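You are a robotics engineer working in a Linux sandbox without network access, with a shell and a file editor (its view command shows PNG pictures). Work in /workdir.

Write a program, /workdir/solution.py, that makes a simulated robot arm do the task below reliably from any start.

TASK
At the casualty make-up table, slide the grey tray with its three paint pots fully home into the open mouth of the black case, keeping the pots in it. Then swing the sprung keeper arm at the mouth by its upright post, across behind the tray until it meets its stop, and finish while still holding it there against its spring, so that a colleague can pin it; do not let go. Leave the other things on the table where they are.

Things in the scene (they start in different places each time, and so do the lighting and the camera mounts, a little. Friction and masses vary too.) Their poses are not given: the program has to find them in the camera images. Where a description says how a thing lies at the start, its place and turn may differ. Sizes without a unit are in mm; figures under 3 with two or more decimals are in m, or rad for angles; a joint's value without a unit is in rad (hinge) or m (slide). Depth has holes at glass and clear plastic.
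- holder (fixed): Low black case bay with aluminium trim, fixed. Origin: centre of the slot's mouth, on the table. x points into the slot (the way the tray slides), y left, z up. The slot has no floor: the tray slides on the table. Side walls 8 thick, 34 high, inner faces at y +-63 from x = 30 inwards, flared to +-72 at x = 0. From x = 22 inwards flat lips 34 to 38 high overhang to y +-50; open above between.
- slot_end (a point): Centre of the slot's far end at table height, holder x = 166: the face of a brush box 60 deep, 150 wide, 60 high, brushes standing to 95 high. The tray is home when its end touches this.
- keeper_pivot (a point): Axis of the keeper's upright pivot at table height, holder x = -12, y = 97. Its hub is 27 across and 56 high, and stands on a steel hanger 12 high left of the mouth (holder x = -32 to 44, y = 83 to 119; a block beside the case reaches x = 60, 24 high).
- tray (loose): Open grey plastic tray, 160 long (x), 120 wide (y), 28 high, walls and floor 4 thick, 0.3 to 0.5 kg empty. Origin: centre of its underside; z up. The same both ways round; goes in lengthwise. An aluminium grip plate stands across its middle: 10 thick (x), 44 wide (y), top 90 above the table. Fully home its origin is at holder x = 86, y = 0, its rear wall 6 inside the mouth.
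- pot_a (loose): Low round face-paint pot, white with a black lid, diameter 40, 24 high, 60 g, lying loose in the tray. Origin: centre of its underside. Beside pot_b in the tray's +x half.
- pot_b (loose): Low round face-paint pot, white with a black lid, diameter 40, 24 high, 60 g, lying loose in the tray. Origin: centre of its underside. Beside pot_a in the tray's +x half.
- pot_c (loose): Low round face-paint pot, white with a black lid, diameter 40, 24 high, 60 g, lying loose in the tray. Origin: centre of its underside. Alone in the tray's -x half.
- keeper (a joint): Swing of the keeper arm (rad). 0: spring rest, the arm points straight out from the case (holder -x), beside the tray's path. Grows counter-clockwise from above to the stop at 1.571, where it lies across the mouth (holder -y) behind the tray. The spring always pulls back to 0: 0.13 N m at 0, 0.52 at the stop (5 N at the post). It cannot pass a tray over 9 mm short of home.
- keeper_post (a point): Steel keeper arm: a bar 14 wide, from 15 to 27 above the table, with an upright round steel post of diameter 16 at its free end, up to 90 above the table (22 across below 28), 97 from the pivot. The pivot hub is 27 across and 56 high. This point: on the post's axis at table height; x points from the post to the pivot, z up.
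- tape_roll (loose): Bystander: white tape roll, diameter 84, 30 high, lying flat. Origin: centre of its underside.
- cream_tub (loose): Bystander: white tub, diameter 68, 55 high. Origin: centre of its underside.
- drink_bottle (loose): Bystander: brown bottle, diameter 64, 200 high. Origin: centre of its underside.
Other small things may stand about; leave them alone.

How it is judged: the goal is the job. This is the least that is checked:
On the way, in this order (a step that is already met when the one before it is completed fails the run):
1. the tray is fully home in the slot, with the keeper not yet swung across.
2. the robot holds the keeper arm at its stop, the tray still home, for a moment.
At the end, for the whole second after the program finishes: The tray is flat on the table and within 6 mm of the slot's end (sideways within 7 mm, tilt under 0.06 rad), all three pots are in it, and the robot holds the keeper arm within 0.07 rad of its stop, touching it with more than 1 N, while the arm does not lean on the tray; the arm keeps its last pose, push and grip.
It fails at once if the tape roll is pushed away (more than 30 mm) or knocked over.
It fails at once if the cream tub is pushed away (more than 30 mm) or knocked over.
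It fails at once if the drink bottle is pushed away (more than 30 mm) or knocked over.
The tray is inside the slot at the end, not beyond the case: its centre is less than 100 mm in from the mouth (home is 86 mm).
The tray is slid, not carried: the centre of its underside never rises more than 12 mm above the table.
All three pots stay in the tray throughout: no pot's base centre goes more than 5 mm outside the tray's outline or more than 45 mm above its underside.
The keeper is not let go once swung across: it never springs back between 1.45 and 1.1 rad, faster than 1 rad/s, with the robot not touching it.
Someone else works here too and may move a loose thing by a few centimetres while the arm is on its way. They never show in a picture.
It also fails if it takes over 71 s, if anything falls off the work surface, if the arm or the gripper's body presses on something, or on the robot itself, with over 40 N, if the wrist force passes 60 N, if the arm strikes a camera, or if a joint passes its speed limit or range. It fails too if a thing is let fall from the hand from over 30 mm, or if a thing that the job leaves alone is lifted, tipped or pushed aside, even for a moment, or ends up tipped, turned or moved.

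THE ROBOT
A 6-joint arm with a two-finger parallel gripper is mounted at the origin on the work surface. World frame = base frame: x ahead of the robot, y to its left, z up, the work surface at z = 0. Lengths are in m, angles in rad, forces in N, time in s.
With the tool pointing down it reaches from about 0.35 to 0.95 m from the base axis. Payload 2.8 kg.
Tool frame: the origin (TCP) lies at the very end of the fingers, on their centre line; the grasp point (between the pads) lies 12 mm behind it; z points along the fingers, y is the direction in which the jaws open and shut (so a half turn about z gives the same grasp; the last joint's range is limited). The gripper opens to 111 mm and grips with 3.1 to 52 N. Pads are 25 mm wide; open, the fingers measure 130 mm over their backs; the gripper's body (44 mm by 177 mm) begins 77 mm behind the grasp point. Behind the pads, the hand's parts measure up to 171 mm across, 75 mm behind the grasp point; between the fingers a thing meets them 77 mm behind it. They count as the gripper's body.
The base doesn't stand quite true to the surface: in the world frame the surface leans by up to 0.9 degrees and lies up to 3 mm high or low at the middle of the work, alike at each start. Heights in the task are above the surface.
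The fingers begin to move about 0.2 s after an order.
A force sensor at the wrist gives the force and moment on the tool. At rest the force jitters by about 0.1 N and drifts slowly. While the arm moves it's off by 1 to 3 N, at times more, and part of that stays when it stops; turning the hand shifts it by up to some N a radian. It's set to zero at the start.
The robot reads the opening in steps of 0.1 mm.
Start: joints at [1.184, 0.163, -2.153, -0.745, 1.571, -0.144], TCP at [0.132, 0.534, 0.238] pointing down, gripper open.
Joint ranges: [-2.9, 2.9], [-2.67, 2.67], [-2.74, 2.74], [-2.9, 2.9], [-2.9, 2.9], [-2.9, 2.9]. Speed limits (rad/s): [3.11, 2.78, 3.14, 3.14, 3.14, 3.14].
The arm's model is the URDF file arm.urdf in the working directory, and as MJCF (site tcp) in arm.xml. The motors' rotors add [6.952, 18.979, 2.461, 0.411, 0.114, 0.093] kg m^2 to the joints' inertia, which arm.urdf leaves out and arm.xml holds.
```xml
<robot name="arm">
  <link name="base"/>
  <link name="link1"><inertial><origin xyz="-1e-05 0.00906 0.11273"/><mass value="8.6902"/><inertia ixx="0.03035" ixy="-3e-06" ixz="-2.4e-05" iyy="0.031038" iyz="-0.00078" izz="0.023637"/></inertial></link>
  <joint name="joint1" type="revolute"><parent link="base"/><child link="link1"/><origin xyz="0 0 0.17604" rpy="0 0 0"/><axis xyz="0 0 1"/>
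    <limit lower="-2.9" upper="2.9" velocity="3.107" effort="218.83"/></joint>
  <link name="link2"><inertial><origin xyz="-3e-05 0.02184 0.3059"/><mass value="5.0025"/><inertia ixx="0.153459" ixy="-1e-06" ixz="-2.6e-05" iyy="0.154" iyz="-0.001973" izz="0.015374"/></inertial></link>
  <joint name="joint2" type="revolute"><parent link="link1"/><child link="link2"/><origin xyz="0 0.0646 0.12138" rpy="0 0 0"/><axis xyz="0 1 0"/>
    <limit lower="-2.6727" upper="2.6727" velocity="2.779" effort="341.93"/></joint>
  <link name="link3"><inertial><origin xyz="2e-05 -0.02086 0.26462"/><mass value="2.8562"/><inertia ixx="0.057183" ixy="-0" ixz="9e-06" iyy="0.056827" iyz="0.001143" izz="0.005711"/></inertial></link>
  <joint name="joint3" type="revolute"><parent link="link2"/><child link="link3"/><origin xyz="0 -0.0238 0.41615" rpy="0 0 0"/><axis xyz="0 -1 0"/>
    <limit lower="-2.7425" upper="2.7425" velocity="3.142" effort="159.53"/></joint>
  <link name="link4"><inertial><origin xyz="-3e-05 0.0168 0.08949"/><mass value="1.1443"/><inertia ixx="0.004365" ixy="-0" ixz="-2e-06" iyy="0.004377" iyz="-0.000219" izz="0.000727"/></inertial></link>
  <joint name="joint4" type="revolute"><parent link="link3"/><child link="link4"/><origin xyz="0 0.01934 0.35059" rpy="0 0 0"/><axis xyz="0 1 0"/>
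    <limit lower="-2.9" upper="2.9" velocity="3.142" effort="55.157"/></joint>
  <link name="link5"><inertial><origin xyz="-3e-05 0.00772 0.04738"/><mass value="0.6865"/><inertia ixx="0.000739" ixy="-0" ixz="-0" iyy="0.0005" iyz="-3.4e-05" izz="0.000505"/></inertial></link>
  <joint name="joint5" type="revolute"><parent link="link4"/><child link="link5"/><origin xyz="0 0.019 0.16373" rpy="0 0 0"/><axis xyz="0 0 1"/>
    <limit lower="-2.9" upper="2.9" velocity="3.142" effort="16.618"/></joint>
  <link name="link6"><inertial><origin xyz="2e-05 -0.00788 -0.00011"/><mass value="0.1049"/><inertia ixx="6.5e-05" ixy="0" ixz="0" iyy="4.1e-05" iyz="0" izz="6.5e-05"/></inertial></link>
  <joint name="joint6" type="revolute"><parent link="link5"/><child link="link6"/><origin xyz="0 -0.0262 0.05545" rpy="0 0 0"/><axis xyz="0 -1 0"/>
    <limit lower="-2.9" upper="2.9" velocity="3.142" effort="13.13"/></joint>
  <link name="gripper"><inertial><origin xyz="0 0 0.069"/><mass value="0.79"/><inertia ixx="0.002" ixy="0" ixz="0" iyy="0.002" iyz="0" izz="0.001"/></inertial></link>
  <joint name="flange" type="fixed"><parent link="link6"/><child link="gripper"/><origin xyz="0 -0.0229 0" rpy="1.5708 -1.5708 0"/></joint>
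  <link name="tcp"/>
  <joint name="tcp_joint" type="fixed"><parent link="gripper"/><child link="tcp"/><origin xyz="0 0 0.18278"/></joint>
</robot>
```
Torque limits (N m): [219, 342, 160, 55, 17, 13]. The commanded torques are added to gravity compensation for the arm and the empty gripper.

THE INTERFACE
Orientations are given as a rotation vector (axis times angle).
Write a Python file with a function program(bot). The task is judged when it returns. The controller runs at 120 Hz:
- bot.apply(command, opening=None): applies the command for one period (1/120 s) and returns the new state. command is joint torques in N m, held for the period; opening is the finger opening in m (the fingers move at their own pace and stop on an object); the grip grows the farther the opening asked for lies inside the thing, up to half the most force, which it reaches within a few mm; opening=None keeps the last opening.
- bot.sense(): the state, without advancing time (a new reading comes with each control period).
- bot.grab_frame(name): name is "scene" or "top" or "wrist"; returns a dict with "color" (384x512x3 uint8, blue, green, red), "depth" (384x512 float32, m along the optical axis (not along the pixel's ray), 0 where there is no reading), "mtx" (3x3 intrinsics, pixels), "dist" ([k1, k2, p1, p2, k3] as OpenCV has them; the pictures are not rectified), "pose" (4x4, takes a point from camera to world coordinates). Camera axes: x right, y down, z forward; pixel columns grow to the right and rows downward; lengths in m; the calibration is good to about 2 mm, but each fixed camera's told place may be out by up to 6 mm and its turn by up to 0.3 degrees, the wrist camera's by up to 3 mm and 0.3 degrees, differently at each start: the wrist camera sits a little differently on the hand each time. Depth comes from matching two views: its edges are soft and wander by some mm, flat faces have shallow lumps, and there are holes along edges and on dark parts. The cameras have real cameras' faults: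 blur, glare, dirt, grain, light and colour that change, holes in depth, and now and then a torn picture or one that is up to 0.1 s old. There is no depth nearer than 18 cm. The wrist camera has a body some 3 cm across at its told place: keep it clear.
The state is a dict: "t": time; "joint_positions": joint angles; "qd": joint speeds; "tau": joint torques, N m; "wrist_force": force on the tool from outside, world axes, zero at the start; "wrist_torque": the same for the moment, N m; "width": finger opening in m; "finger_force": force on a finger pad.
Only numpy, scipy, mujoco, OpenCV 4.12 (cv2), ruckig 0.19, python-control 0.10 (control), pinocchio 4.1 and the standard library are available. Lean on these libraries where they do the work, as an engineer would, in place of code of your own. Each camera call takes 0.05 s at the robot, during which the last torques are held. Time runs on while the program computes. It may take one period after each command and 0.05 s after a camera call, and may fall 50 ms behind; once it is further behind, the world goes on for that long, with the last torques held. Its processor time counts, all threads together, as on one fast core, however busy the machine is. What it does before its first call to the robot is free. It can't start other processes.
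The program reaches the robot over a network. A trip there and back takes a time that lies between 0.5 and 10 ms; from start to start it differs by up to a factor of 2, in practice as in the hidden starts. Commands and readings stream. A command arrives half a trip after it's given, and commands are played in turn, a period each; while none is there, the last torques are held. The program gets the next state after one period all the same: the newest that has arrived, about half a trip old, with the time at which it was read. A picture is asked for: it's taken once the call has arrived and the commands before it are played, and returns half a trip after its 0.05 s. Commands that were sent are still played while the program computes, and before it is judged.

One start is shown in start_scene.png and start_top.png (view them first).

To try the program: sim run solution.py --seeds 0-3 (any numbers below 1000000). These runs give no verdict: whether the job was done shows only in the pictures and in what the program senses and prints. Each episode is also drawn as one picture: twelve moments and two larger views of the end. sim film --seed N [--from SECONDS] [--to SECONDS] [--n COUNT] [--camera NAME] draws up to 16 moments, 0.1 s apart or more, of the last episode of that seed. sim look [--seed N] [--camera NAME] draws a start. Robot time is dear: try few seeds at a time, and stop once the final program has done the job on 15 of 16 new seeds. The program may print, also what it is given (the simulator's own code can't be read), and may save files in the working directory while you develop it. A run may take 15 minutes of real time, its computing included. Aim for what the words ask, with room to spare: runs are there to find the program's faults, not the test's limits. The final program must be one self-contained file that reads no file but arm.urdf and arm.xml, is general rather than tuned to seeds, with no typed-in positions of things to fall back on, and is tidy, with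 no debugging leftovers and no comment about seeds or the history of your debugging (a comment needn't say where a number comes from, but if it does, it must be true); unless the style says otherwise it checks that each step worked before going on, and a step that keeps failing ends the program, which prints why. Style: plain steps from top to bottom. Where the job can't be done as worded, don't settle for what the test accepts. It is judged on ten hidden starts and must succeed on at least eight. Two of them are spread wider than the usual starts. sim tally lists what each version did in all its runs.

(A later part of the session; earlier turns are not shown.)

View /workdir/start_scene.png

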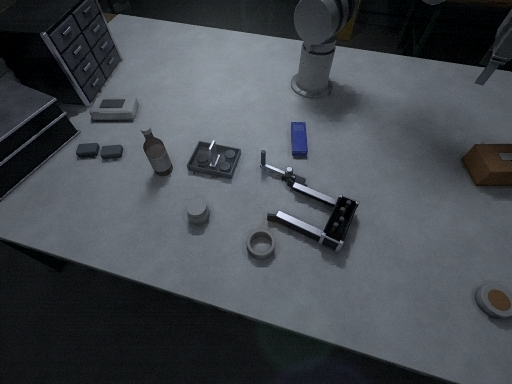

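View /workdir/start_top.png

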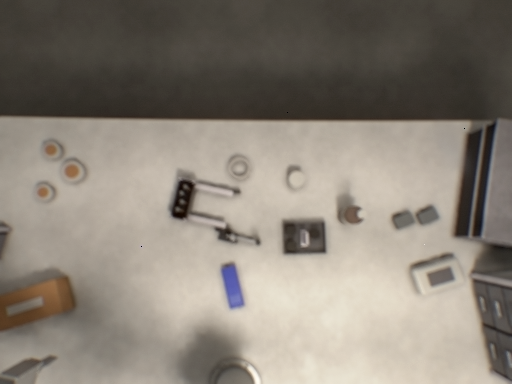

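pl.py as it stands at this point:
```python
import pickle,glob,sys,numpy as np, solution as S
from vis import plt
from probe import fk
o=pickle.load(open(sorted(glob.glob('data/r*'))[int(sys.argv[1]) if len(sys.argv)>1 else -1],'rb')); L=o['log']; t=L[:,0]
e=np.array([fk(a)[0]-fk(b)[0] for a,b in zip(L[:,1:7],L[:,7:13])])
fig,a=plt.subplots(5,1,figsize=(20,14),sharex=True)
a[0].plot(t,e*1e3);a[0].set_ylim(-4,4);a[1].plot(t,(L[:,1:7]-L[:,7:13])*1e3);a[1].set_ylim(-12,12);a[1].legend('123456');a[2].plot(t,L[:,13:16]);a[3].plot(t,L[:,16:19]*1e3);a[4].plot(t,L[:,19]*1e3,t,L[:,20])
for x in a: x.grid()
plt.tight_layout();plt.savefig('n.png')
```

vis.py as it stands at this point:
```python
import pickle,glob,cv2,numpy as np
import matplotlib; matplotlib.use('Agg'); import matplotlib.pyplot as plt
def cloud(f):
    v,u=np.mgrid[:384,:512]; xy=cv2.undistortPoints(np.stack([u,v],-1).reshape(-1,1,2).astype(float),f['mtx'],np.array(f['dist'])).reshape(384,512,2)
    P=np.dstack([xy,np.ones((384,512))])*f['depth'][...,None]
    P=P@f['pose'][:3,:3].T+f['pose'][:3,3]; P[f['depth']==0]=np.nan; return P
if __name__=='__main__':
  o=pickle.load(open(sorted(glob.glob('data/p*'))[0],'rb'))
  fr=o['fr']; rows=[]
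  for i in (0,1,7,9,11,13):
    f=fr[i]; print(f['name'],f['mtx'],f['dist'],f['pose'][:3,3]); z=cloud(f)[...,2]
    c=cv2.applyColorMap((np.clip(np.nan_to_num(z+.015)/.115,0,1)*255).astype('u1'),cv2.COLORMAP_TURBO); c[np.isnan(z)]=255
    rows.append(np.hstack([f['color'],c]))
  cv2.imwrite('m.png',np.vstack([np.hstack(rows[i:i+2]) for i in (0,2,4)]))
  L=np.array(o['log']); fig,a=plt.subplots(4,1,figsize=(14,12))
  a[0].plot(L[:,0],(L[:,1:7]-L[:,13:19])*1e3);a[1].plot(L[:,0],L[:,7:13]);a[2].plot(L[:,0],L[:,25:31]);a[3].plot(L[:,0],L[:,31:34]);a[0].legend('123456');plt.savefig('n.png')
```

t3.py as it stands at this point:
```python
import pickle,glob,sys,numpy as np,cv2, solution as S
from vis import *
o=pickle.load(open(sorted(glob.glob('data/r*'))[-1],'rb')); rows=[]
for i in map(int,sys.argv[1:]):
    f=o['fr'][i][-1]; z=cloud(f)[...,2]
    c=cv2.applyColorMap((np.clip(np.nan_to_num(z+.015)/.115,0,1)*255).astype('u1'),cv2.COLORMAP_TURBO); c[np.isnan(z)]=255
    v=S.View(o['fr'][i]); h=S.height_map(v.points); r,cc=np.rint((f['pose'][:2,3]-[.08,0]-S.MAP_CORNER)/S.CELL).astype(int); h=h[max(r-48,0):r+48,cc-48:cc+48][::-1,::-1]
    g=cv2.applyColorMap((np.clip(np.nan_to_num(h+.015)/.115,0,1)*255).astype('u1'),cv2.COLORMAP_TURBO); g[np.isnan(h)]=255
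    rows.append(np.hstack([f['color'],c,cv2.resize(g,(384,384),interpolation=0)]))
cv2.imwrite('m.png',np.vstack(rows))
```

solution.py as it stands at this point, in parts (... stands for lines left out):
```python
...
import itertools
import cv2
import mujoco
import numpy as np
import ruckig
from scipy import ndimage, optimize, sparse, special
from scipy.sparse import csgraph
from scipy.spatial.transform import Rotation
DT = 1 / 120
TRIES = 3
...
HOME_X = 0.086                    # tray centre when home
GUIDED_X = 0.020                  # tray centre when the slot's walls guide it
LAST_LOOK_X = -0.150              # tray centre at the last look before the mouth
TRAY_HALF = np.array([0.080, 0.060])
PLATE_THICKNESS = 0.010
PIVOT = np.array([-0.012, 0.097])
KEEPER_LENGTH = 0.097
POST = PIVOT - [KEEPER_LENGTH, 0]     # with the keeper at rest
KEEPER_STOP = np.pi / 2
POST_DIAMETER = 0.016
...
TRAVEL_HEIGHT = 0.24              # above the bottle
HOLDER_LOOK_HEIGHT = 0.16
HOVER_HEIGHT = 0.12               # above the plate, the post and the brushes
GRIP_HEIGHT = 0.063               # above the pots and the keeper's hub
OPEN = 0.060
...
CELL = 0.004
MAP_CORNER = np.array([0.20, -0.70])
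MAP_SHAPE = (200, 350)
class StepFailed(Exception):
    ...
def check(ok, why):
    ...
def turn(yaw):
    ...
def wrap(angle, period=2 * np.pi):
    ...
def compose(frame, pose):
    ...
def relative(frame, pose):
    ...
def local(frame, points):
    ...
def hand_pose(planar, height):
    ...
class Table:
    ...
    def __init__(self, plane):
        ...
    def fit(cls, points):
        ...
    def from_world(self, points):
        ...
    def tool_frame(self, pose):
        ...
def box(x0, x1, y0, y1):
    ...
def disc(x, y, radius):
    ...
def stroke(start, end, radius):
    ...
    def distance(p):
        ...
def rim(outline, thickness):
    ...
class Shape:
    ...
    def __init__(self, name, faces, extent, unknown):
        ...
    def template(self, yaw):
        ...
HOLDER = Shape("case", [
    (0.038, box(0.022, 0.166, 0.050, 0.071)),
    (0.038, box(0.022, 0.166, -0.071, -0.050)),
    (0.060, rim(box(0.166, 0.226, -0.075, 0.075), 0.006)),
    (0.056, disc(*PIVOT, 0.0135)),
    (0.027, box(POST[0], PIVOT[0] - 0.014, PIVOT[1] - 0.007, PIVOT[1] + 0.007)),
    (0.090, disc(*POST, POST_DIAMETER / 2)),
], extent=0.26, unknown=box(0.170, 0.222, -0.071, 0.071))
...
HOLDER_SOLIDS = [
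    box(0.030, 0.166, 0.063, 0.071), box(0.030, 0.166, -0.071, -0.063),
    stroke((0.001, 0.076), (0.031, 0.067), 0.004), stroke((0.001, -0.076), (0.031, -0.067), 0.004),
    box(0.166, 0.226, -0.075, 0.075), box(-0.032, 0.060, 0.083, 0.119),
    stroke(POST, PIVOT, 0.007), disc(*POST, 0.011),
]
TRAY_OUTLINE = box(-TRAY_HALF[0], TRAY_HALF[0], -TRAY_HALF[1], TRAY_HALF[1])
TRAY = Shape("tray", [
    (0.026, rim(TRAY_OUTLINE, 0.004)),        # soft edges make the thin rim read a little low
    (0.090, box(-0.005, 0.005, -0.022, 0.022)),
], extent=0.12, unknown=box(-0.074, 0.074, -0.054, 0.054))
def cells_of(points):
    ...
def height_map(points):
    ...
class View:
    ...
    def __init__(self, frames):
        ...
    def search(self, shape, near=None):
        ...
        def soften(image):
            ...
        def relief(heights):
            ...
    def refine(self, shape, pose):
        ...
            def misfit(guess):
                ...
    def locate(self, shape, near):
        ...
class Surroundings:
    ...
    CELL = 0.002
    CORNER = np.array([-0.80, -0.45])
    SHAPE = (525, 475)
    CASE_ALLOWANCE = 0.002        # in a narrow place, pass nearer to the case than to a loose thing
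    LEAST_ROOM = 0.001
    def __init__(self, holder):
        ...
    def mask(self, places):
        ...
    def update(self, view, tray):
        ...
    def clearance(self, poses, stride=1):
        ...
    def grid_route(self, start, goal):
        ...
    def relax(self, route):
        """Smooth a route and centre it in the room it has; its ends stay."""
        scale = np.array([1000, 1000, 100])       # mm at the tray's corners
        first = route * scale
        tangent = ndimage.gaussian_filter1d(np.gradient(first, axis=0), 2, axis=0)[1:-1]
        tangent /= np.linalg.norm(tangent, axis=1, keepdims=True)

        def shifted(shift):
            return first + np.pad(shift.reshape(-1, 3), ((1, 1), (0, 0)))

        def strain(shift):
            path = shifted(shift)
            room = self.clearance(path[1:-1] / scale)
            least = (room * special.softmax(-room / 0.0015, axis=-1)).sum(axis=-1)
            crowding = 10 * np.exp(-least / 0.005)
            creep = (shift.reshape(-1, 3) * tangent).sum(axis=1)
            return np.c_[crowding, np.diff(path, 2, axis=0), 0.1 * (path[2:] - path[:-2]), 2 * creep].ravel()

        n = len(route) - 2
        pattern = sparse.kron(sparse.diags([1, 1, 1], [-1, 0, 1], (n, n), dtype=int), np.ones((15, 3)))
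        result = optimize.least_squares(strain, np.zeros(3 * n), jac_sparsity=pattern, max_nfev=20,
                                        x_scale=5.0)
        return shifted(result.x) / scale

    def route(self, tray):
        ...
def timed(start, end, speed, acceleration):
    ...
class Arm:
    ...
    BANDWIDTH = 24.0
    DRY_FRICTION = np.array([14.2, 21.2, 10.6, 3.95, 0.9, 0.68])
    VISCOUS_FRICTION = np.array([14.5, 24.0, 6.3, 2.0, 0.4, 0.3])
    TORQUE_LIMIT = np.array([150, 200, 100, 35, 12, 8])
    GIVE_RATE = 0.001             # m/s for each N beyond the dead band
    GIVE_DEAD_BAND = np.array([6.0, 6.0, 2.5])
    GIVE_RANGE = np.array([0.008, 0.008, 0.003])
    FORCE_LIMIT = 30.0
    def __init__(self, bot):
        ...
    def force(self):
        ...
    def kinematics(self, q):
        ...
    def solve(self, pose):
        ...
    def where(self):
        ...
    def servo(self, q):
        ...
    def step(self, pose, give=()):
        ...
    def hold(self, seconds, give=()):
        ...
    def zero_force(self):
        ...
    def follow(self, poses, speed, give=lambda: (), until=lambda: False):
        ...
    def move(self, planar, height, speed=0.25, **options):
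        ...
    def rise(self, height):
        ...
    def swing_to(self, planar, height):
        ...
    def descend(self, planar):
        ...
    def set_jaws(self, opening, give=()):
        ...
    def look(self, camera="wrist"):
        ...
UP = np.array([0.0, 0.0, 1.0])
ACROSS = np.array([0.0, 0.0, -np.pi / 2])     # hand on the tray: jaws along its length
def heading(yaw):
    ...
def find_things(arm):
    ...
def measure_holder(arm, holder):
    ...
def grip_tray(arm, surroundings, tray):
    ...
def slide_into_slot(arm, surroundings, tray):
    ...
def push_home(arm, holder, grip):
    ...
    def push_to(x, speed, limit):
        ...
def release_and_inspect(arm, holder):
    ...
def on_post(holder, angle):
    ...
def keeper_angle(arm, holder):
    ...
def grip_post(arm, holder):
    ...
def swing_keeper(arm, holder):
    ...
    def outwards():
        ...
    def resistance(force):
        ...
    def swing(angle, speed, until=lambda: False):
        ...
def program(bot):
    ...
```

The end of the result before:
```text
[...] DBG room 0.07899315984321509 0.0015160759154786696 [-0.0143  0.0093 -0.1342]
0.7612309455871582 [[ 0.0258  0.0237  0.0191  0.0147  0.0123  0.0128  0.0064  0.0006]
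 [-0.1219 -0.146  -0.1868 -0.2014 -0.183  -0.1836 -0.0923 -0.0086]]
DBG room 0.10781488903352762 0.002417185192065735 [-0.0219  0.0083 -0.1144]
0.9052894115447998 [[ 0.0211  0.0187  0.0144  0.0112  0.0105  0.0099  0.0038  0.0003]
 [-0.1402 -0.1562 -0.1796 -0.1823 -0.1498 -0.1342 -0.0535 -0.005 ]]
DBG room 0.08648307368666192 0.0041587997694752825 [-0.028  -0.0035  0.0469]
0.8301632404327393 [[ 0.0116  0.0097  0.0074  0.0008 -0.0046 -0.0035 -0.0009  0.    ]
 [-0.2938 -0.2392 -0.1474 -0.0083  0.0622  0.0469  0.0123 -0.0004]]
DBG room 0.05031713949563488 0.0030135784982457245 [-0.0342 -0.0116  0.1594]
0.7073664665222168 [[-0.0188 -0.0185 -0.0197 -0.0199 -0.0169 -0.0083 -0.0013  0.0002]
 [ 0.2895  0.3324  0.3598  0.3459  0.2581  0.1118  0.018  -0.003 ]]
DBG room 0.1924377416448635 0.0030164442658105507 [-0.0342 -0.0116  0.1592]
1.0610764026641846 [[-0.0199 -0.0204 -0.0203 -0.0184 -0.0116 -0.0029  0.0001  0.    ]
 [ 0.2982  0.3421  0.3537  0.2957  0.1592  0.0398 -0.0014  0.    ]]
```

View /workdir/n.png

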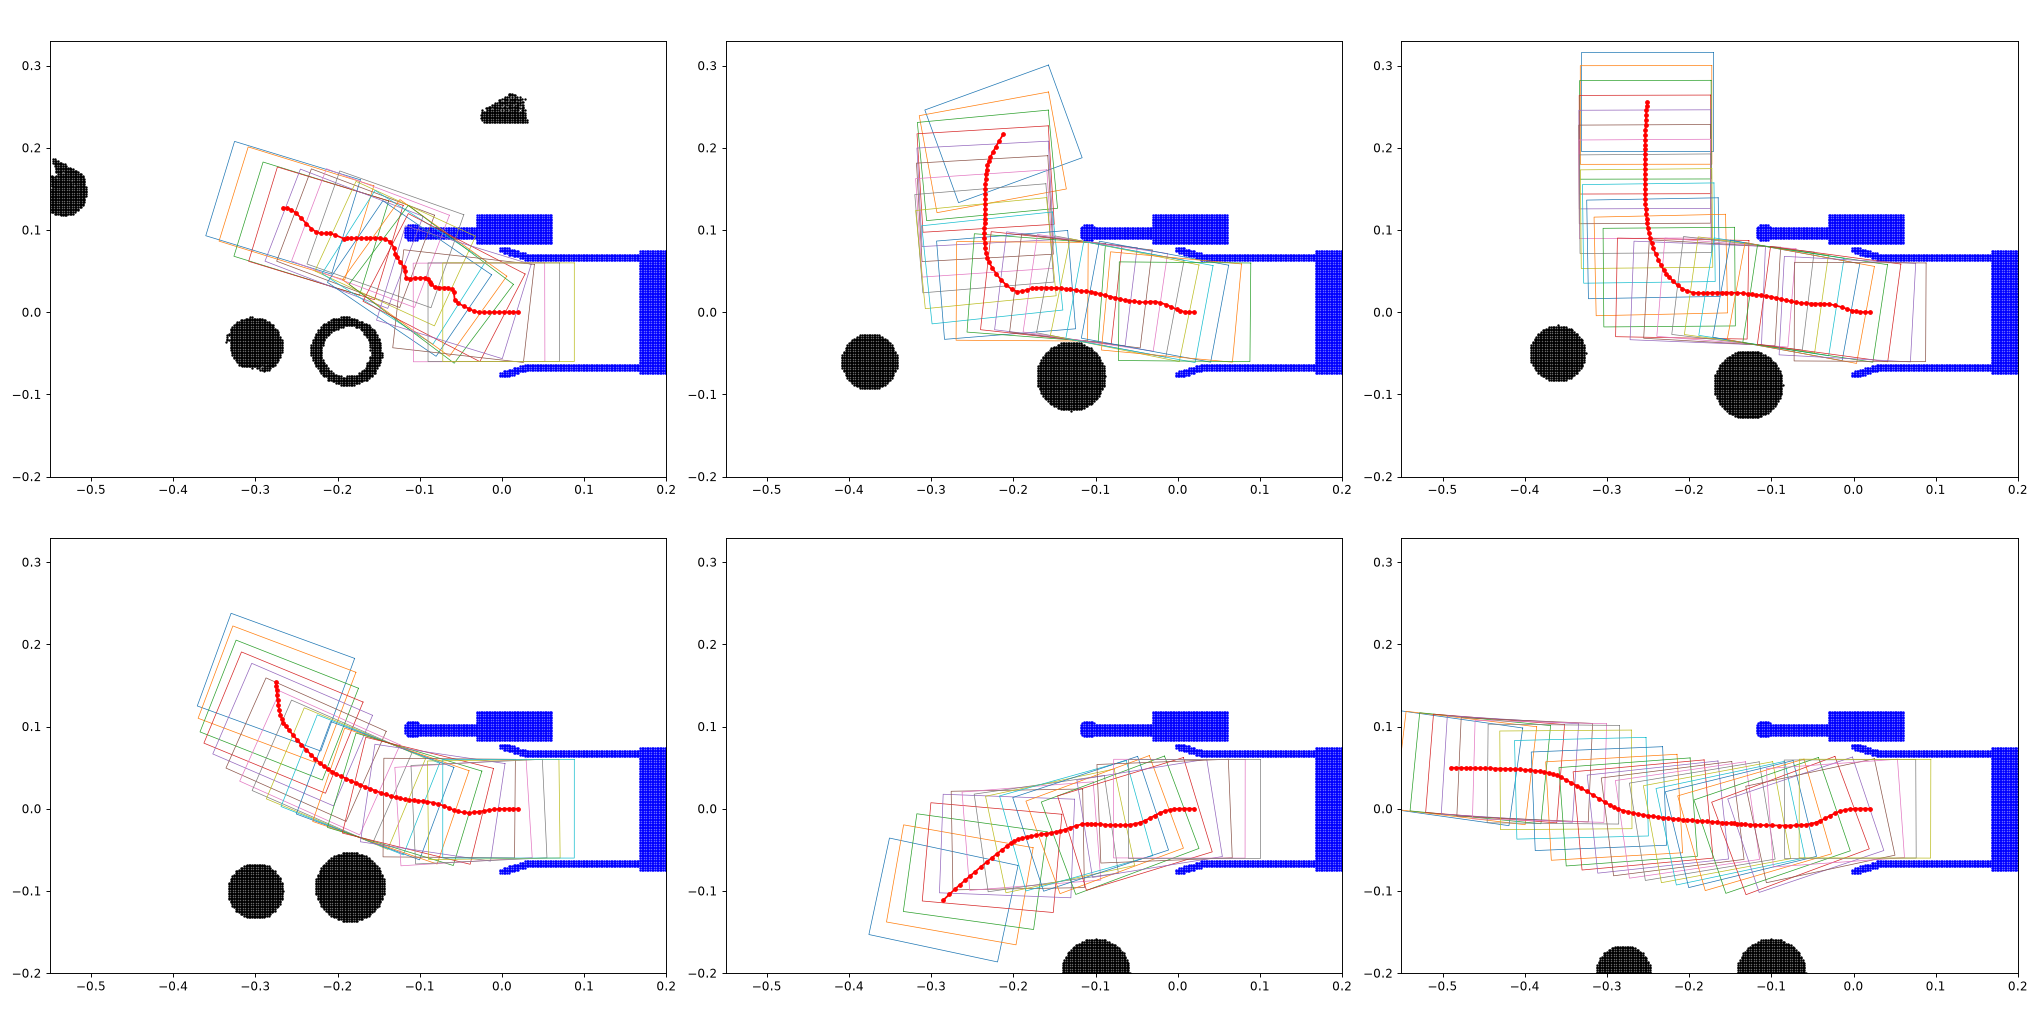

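```bash
cd /workdir; python - <<'E'
s=open('solution.py').read()
def rep(a,b):
    global s
    assert a in s,a
    s=s.replace(a,b)
i=s.index("        def strain"); j=s.index("        return shifted(result")
s=s[:i]+'''        def least(room):
            return (room * special.softmax(-room / 0.0015, axis=-1)).sum(axis=-1)

        def strain(shift):
            path = shifted(shift)
            room = least(least(self.clearance(path[1:-1] / scale)).reshape(-1, 2, 4))   # left, right
            crowding = 14 * np.exp(-room / 0.005)
            creep = (shift.reshape(-1, 3) * tangent).sum(axis=1)
            return np.c_[crowding, np.diff(path, 2, axis=0), 0.1 * (path[2:] - path[:-2]), 2 * creep,
                         0.1 * at_mouth * path[1:-1, 1:]].ravel()

        n = len(route) - 2
        pattern = sparse.kron(sparse.diags([1, 1, 1], [-1, 0, 1], (n, n), dtype=int), np.ones((11, 3)))
        result = optimize.least_squares(strain, np.zeros(3 * n), jac_sparsity=pattern, x_scale=5.0,
                                        max_nfev=20)
'''+s[j:]
rep("\n        def shifted","        at_mouth = route[1:-1, :1] > LAST_LOOK_X   # here it should also keep to the slot's axis\n\n        def shifted")
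open('solution.py','w').write(s)
E
python t5.py | tail -n +5
```

View /workdir/n.png

```text
DBG room 0.0535812681021055 -0.004000000000000014 [-0.1355  0.0857 -0.3162]
no gap is wide enough for the tray without pushing something aside
((-189.17752075195312, -48.230770111083984), 43.60641860961914) ((-301.653076171875, -40.34693908691406), 34.89347457885742)
DBG room 0.07899315984321509 0.0021211855579932348 [-0.0585  0.0157 -0.1781]
0.6489763259887695 [[ 0.0261  0.024   0.0205  0.0168  0.0135  0.0119  0.0049  0.0001]
 [-0.0723 -0.0932 -0.1551 -0.1754 -0.1693 -0.1789 -0.0779 -0.0016]]
DBG room 0.10781488903352762 0.0037244434326678486 [-0.0305  0.0085 -0.1235]
0.631394624710083 [[ 0.0209  0.0187  0.0156  0.0119  0.0105  0.0085  0.0021 -0.0002]
 [-0.0949 -0.1133 -0.1514 -0.1719 -0.1491 -0.1235 -0.0317  0.0027]]
DBG room 0.08648307368666192 0.004601151760536434 [-0.0341 -0.0025  0.0324]
0.6312446594238281 [[ 0.0121  0.0101  0.0055 -0.0013 -0.0031 -0.0011 -0.      0.0001]
 [-0.1398 -0.143  -0.0864  0.0208  0.0397  0.0153  0.0004 -0.0007]]
DBG room 0.05031713949563488 0.004659762433354512 [-0.034  -0.0021  0.0269]
0.49758028984069824 [[-0.0028 -0.0006 -0.0018 -0.0032 -0.0028 -0.0009 -0.      0.0001]
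 [ 0.0134  0.023   0.034   0.0476  0.0358  0.0115  0.     -0.0007]]
DBG room 0.1924377416448635 0.00465396783600148 [-0.034  -0.0021  0.0274]
0.6876096725463867 [[-0.0002 -0.0006 -0.0016 -0.003  -0.0033 -0.0015 -0.0002  0.0001]
 [-0.0031  0.0109  0.0287  0.0461  0.0446  0.0189  0.0022 -0.001 ]]
```

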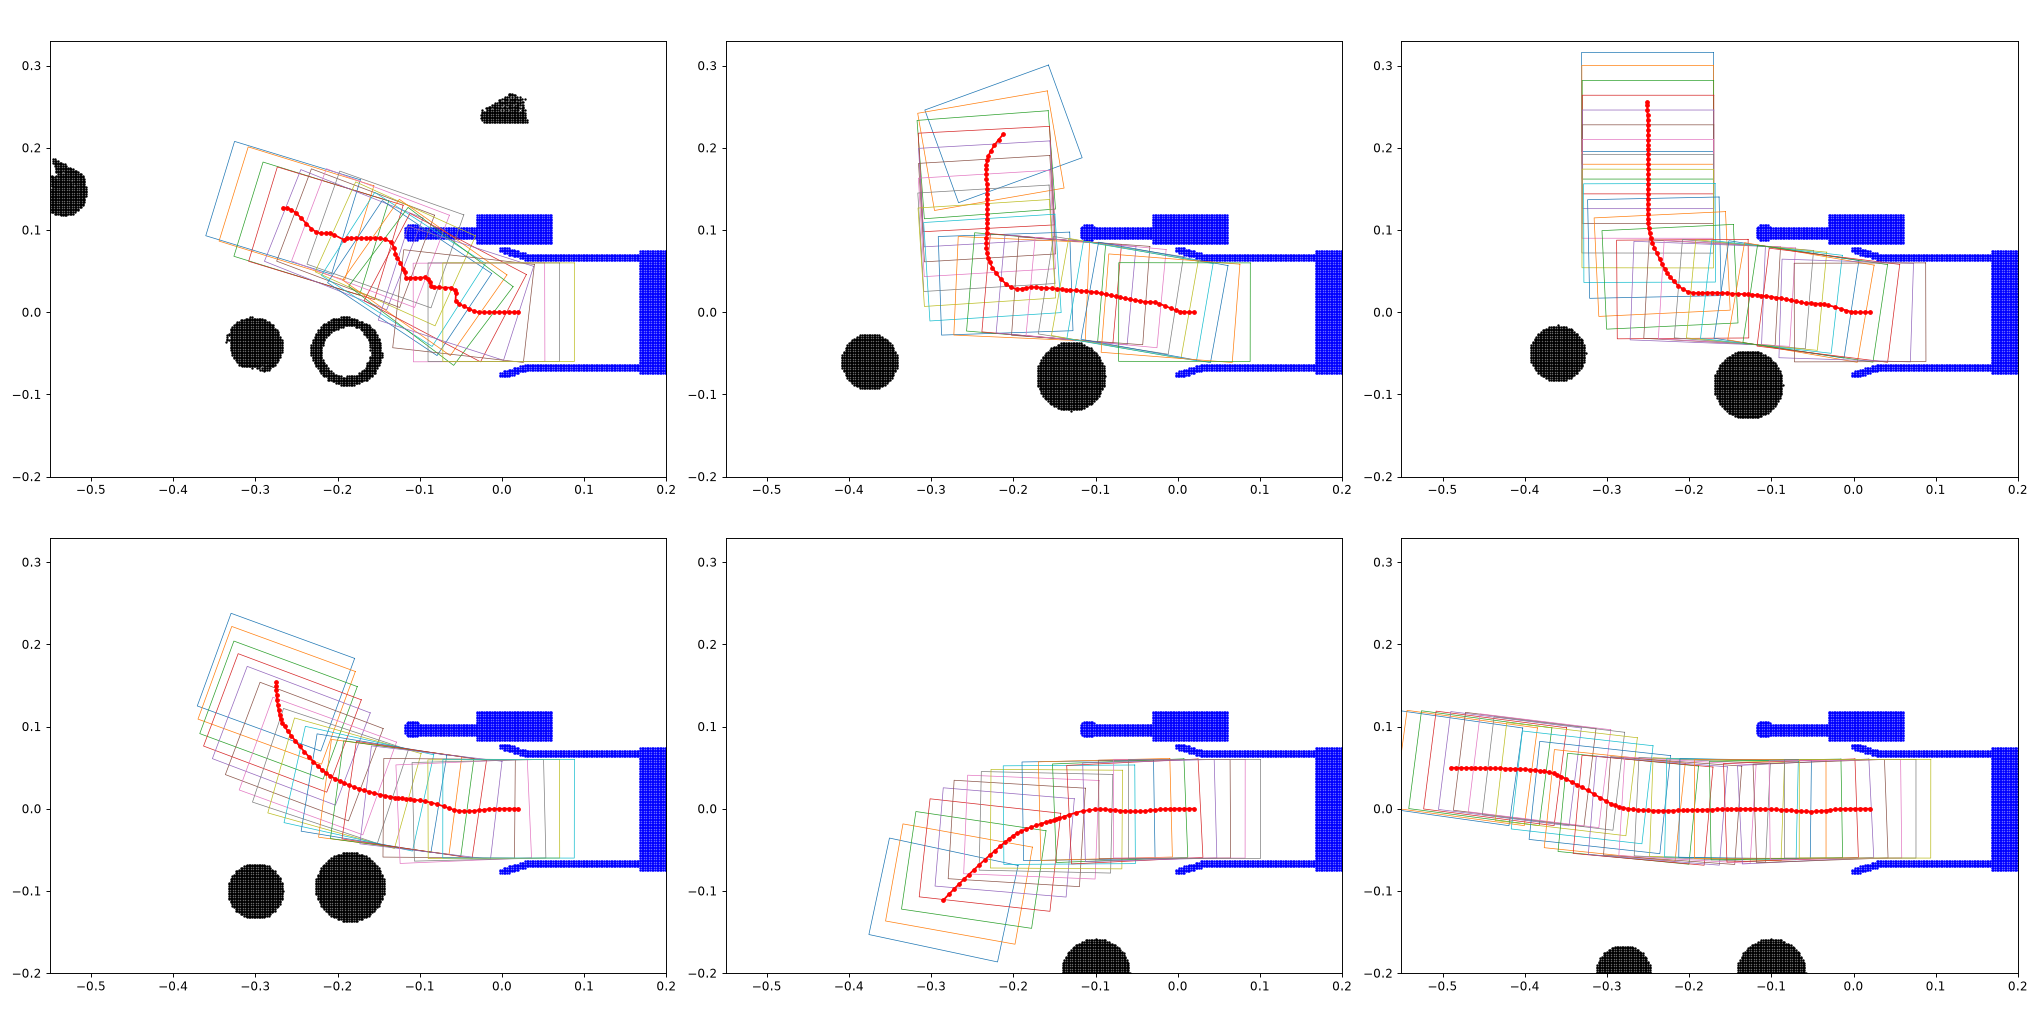

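```bash
cd /workdir; sed -i 's/0.1 \* at_mouth \* path\[1:-1, 1:\]/at_mouth * path[1:-1, 1:] * [0.1, 0.2]/' solution.py; cat solution.py hook.txt > dev.py; sim run dev.py --seeds 2-3; python pl.py
```

View /workdir/n.png

```text
seed 2: ran (30.87 s, 1.62 s of it while the program computed)
  peaks (forces smoothed over 0.04 s; joint_speed as a share of its limit): {'wrist_N': 16.21, 'joint_speed': 0.32}
  printed:
    0.2 search case [0.58   0.12   1.3963] 0.89
    0.5 search tray [ 0.64  -0.18  -1.885] 0.86
    3.7 search case [0.568  0.12   1.3439] 0.89
    3.7 refine case [0.572  0.1173 1.3672]
    6.6 search tray [ 0.632  -0.18    1.2043] 0.90
    6.6 refine tray [ 0.6324 -0.1785  1.2126]
    8.6 search tray [ 0.632  -0.176   1.2126] 0.91
    8.6 refine tray [ 0.6327 -0.178   1.2135]
    11.1 search tray [ 0.632  -0.176   1.2135] 0.78
    11.1 refine tray [ 0.6327 -0.1779  1.2131]
    11.4 set_jaws 0.00986
    12.6 refine tray [ 0.6324 -0.1788  1.2132]
    DBG room -0.001769319914432079 -0.001769319914432079 [-0.2778 -0.119  -0.1541]
    12.6 plan 60 [-0.2778 -0.119  -0.1541]
    15.6 refine tray [ 0.6474 -0.0813  1.5764]
    DBG room 0.014079257787532799 0.004794755046068654 [-0.034  -0.0012  0.015 ]
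    15.6 plan 40 [-0.1792 -0.114   0.2092]
    18.1 refine tray [ 0.5723 -0.0419  1.3823]
    DBG room 0.05628761201185513 0.004792222961085155 [-0.034  -0.0012  0.0152]
    18.1 plan 30 [-0.1558 -0.0325  0.0151]
    12.2 slide_into_slot [ 0.0009  0.     -1.5693]
    DBG home [ 0.0872 -0.     -0.0013] [ 1.6562 -9.0987  1.8433] [0.     0.     0.0018]
    22.5 push_home None
    26.5 set_jaws 0.059972
    Stopped: the tray was not found (match 0.53).
    data/r179921556481.pkl
seed 3: ran (34.76 s, 2.6 s of it while the program computed)
  peaks (forces smoothed over 0.04 s; joint_speed as a share of its limit): {'wrist_N': 17.4, 'joint_speed': 0.32}
  printed:
    0.2 search case [0.616  0.14   1.6057] 0.91
    0.5 search tray [ 0.428 -0.208 -1.885] 0.88
    3.7 search case [0.616  0.144  1.6057] 0.90
    3.8 refine case [0.6188 0.1434 1.6138]
    6.8 search tray [ 0.428 -0.204  1.309] 0.91
    6.9 refine tray [ 0.4303 -0.2045  1.3019]
    8.7 search tray [ 0.428  -0.204   1.3019] 0.90
    8.7 refine tray [ 0.4305 -0.2049  1.2978]
    11.3 search tray [ 0.428  -0.204   1.2978] 0.77
    11.3 refine tray [ 0.4305 -0.2049  1.2974]
    11.7 set_jaws 0.00986
    12.8 refine tray [ 0.4304 -0.2055  1.2995]
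    DBG room 0.0022295237699333993 0.0022295237699333993 [-0.3405  0.2033 -0.3143]
    12.8 plan 95 [-0.3405  0.2033 -0.3143]
    16.0 refine tray [ 0.5339 -0.2594  1.3228]
    DBG room 0.06445308697916677 0.004797436793904988 [-0.034  -0.0012  0.0148]
    16.0 plan 71 [-0.3988  0.1021 -0.291 ]
    19.2 refine tray [ 0.6055 -0.1329  1.4009]
    DBG room 0.07241605422399076 0.004794072063105498 [-0.034  -0.0012  0.015 ]
    19.2 plan 50 [-0.2755  0.0252 -0.2129]
    22.1 refine tray [ 0.6254 -0.007   1.5891]
    DBG room 0.02913288324671843 0.004795364168677859 [-0.034  -0.0012  0.015 ]
    22.1 plan 29 [-0.1505 -0.0001 -0.0247]
    12.4 slide_into_slot [ 0.0006 -0.0001 -1.5719]
    DBG home [ 0.087  -0.0002 -0.0012] [  3.5479 -10.0685  -0.1307] [ 0.      0.     -0.0005]
    26.3 push_home None
    30.4 set_jaws 0.059972
    Stopped: the tray was not found (match 0.56).
    data/r179921557060.pkl
seed 2 drawn, picture: /workdir/pics/film_46_2.png
seed 3 drawn, picture: /workdir/pics/film_46_3.png
2 run
Traceback (most recent call last):
  File "/workdir/pl.py", line 4, in <module>
    o=pickle.load(open(sorted(glob.glob('data/r*'))[int(sys.argv[1]) if len(sys.argv)>1 else -1],'rb')); L=o['log']; t=L[:,0]
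                                                                                                           ~^^^^^^^
TypeError: list indices must be integers or slices, not str
```

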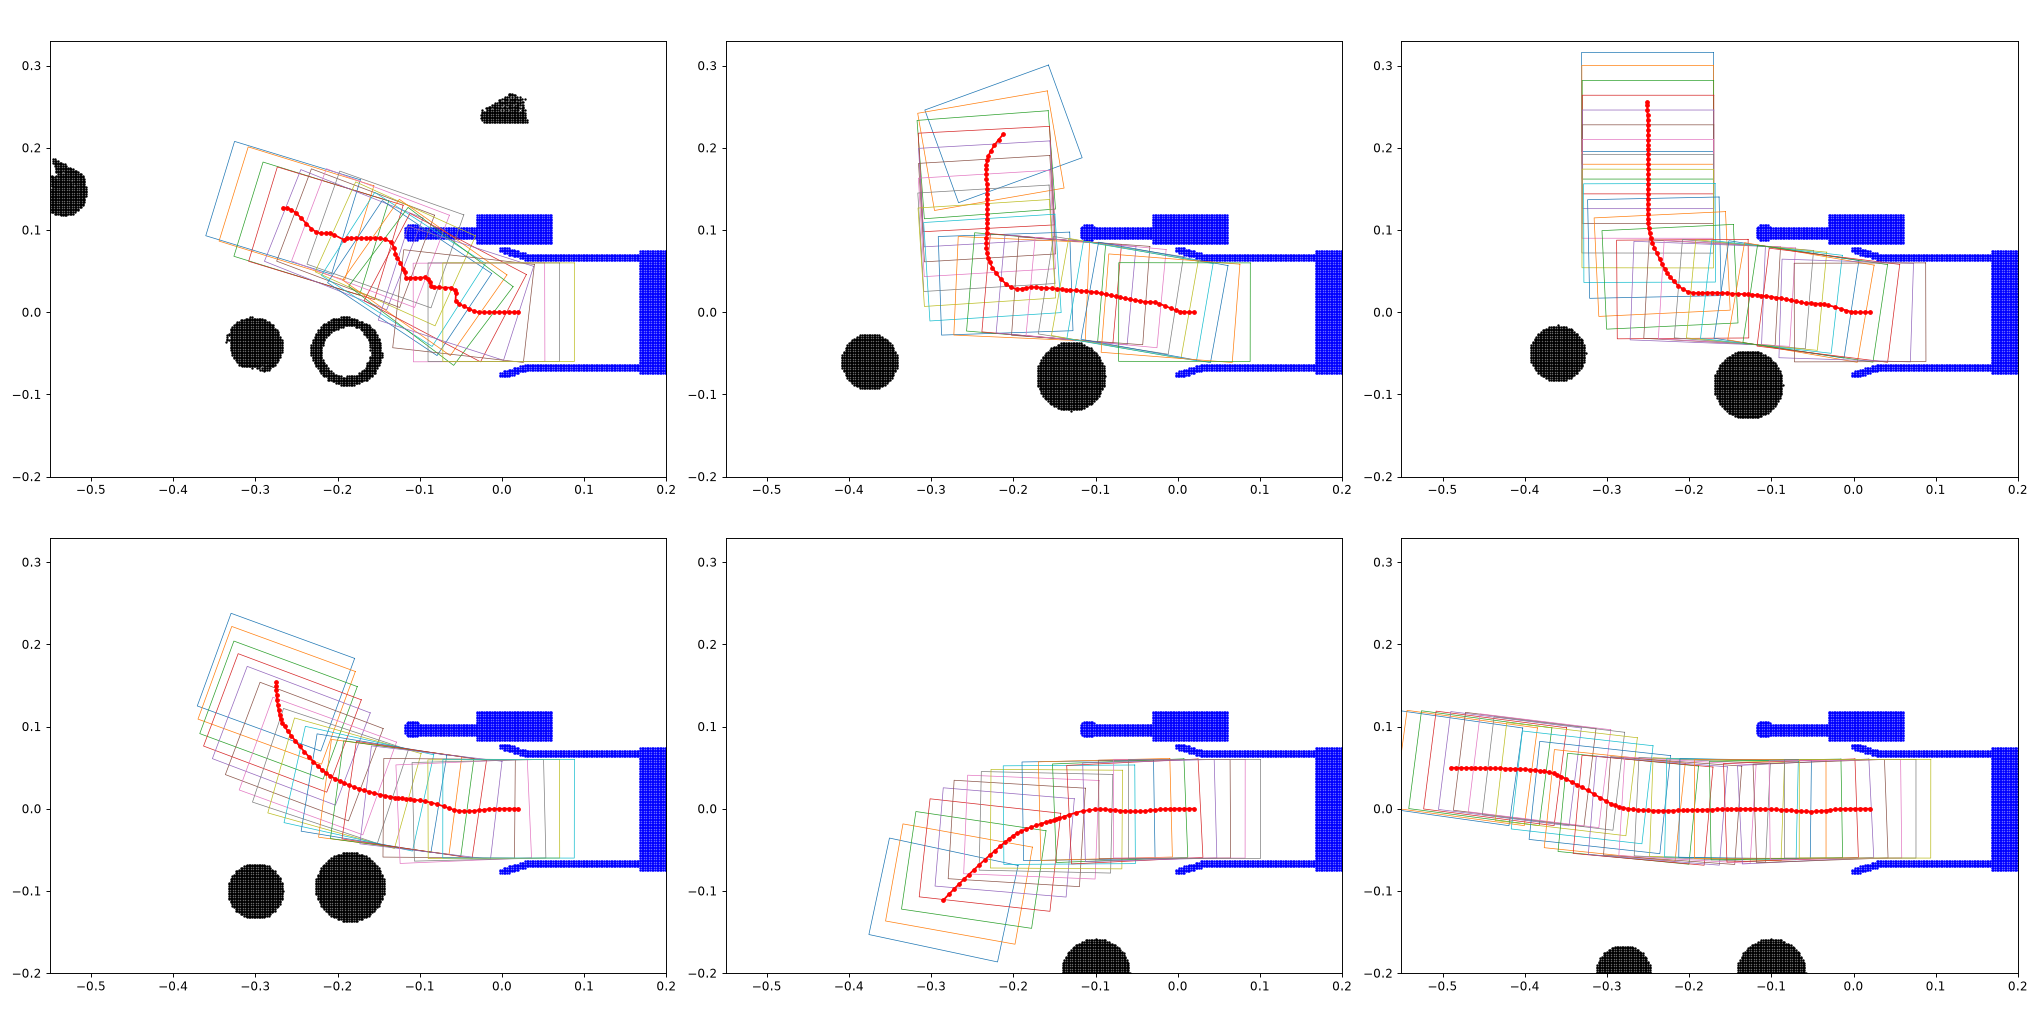

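```bash
cd /workdir; sed -i "s#data/r\*#data/r1*#" pl.py t3.py t4.py t5.py; python pl.py; cp n.png n2.png
cat > pm.py <<'E'
import pickle,glob,sys,numpy as np, solution as S
from vis import plt
fs=sorted(glob.glob('data/r1*'))[-int(sys.argv[1]):]; su=S.Surroundings(np.zeros(3))
n=len(fs); c=2 if n<=4 else 4; fig,a=plt.subplots((n+c-1)//c,c,figsize=(22,(n+c-1)//c*14/c),squeeze=False)
for ax,fn in zip(a.flat,fs):
    o=pickle.load(open(fn,'rb')); ax.set_title(fn)
    if not o['pl']: continue
    for (b,H,r),col in zip((o['pl'][0],o['pl'][-1]),'kg'):
        ax.plot(*(np.argwhere(b)*su.CELL+su.CORNER).T,col+'.',ms=4 if col=='k' else 1)
    for b,H,r in o['pl']: ax.plot(*r[:,:2].T,'-')
    ax.plot(*(np.argwhere(su.to_case<0)*su.CELL+su.CORNER).T,'b.',ms=2)
    for q in o['pl'][0][2][::6]: ax.plot(*((S.TRAY_HALF*[[1,1],[1,-1],[-1,-1],[-1,1],[1,1]])@S.turn(q[2]).T+q[:2]).T,lw=.6)
    ax.set_aspect(1); ax.set_xlim(-.65,.2); ax.set_ylim(-.28,.33)
plt.tight_layout();plt.savefig('n.png',dpi=85)
E
python pm.py 2; python t3.py -2 -1
```

View /workdir/n.png

View /workdir/n2.png

View /workdir/m.png

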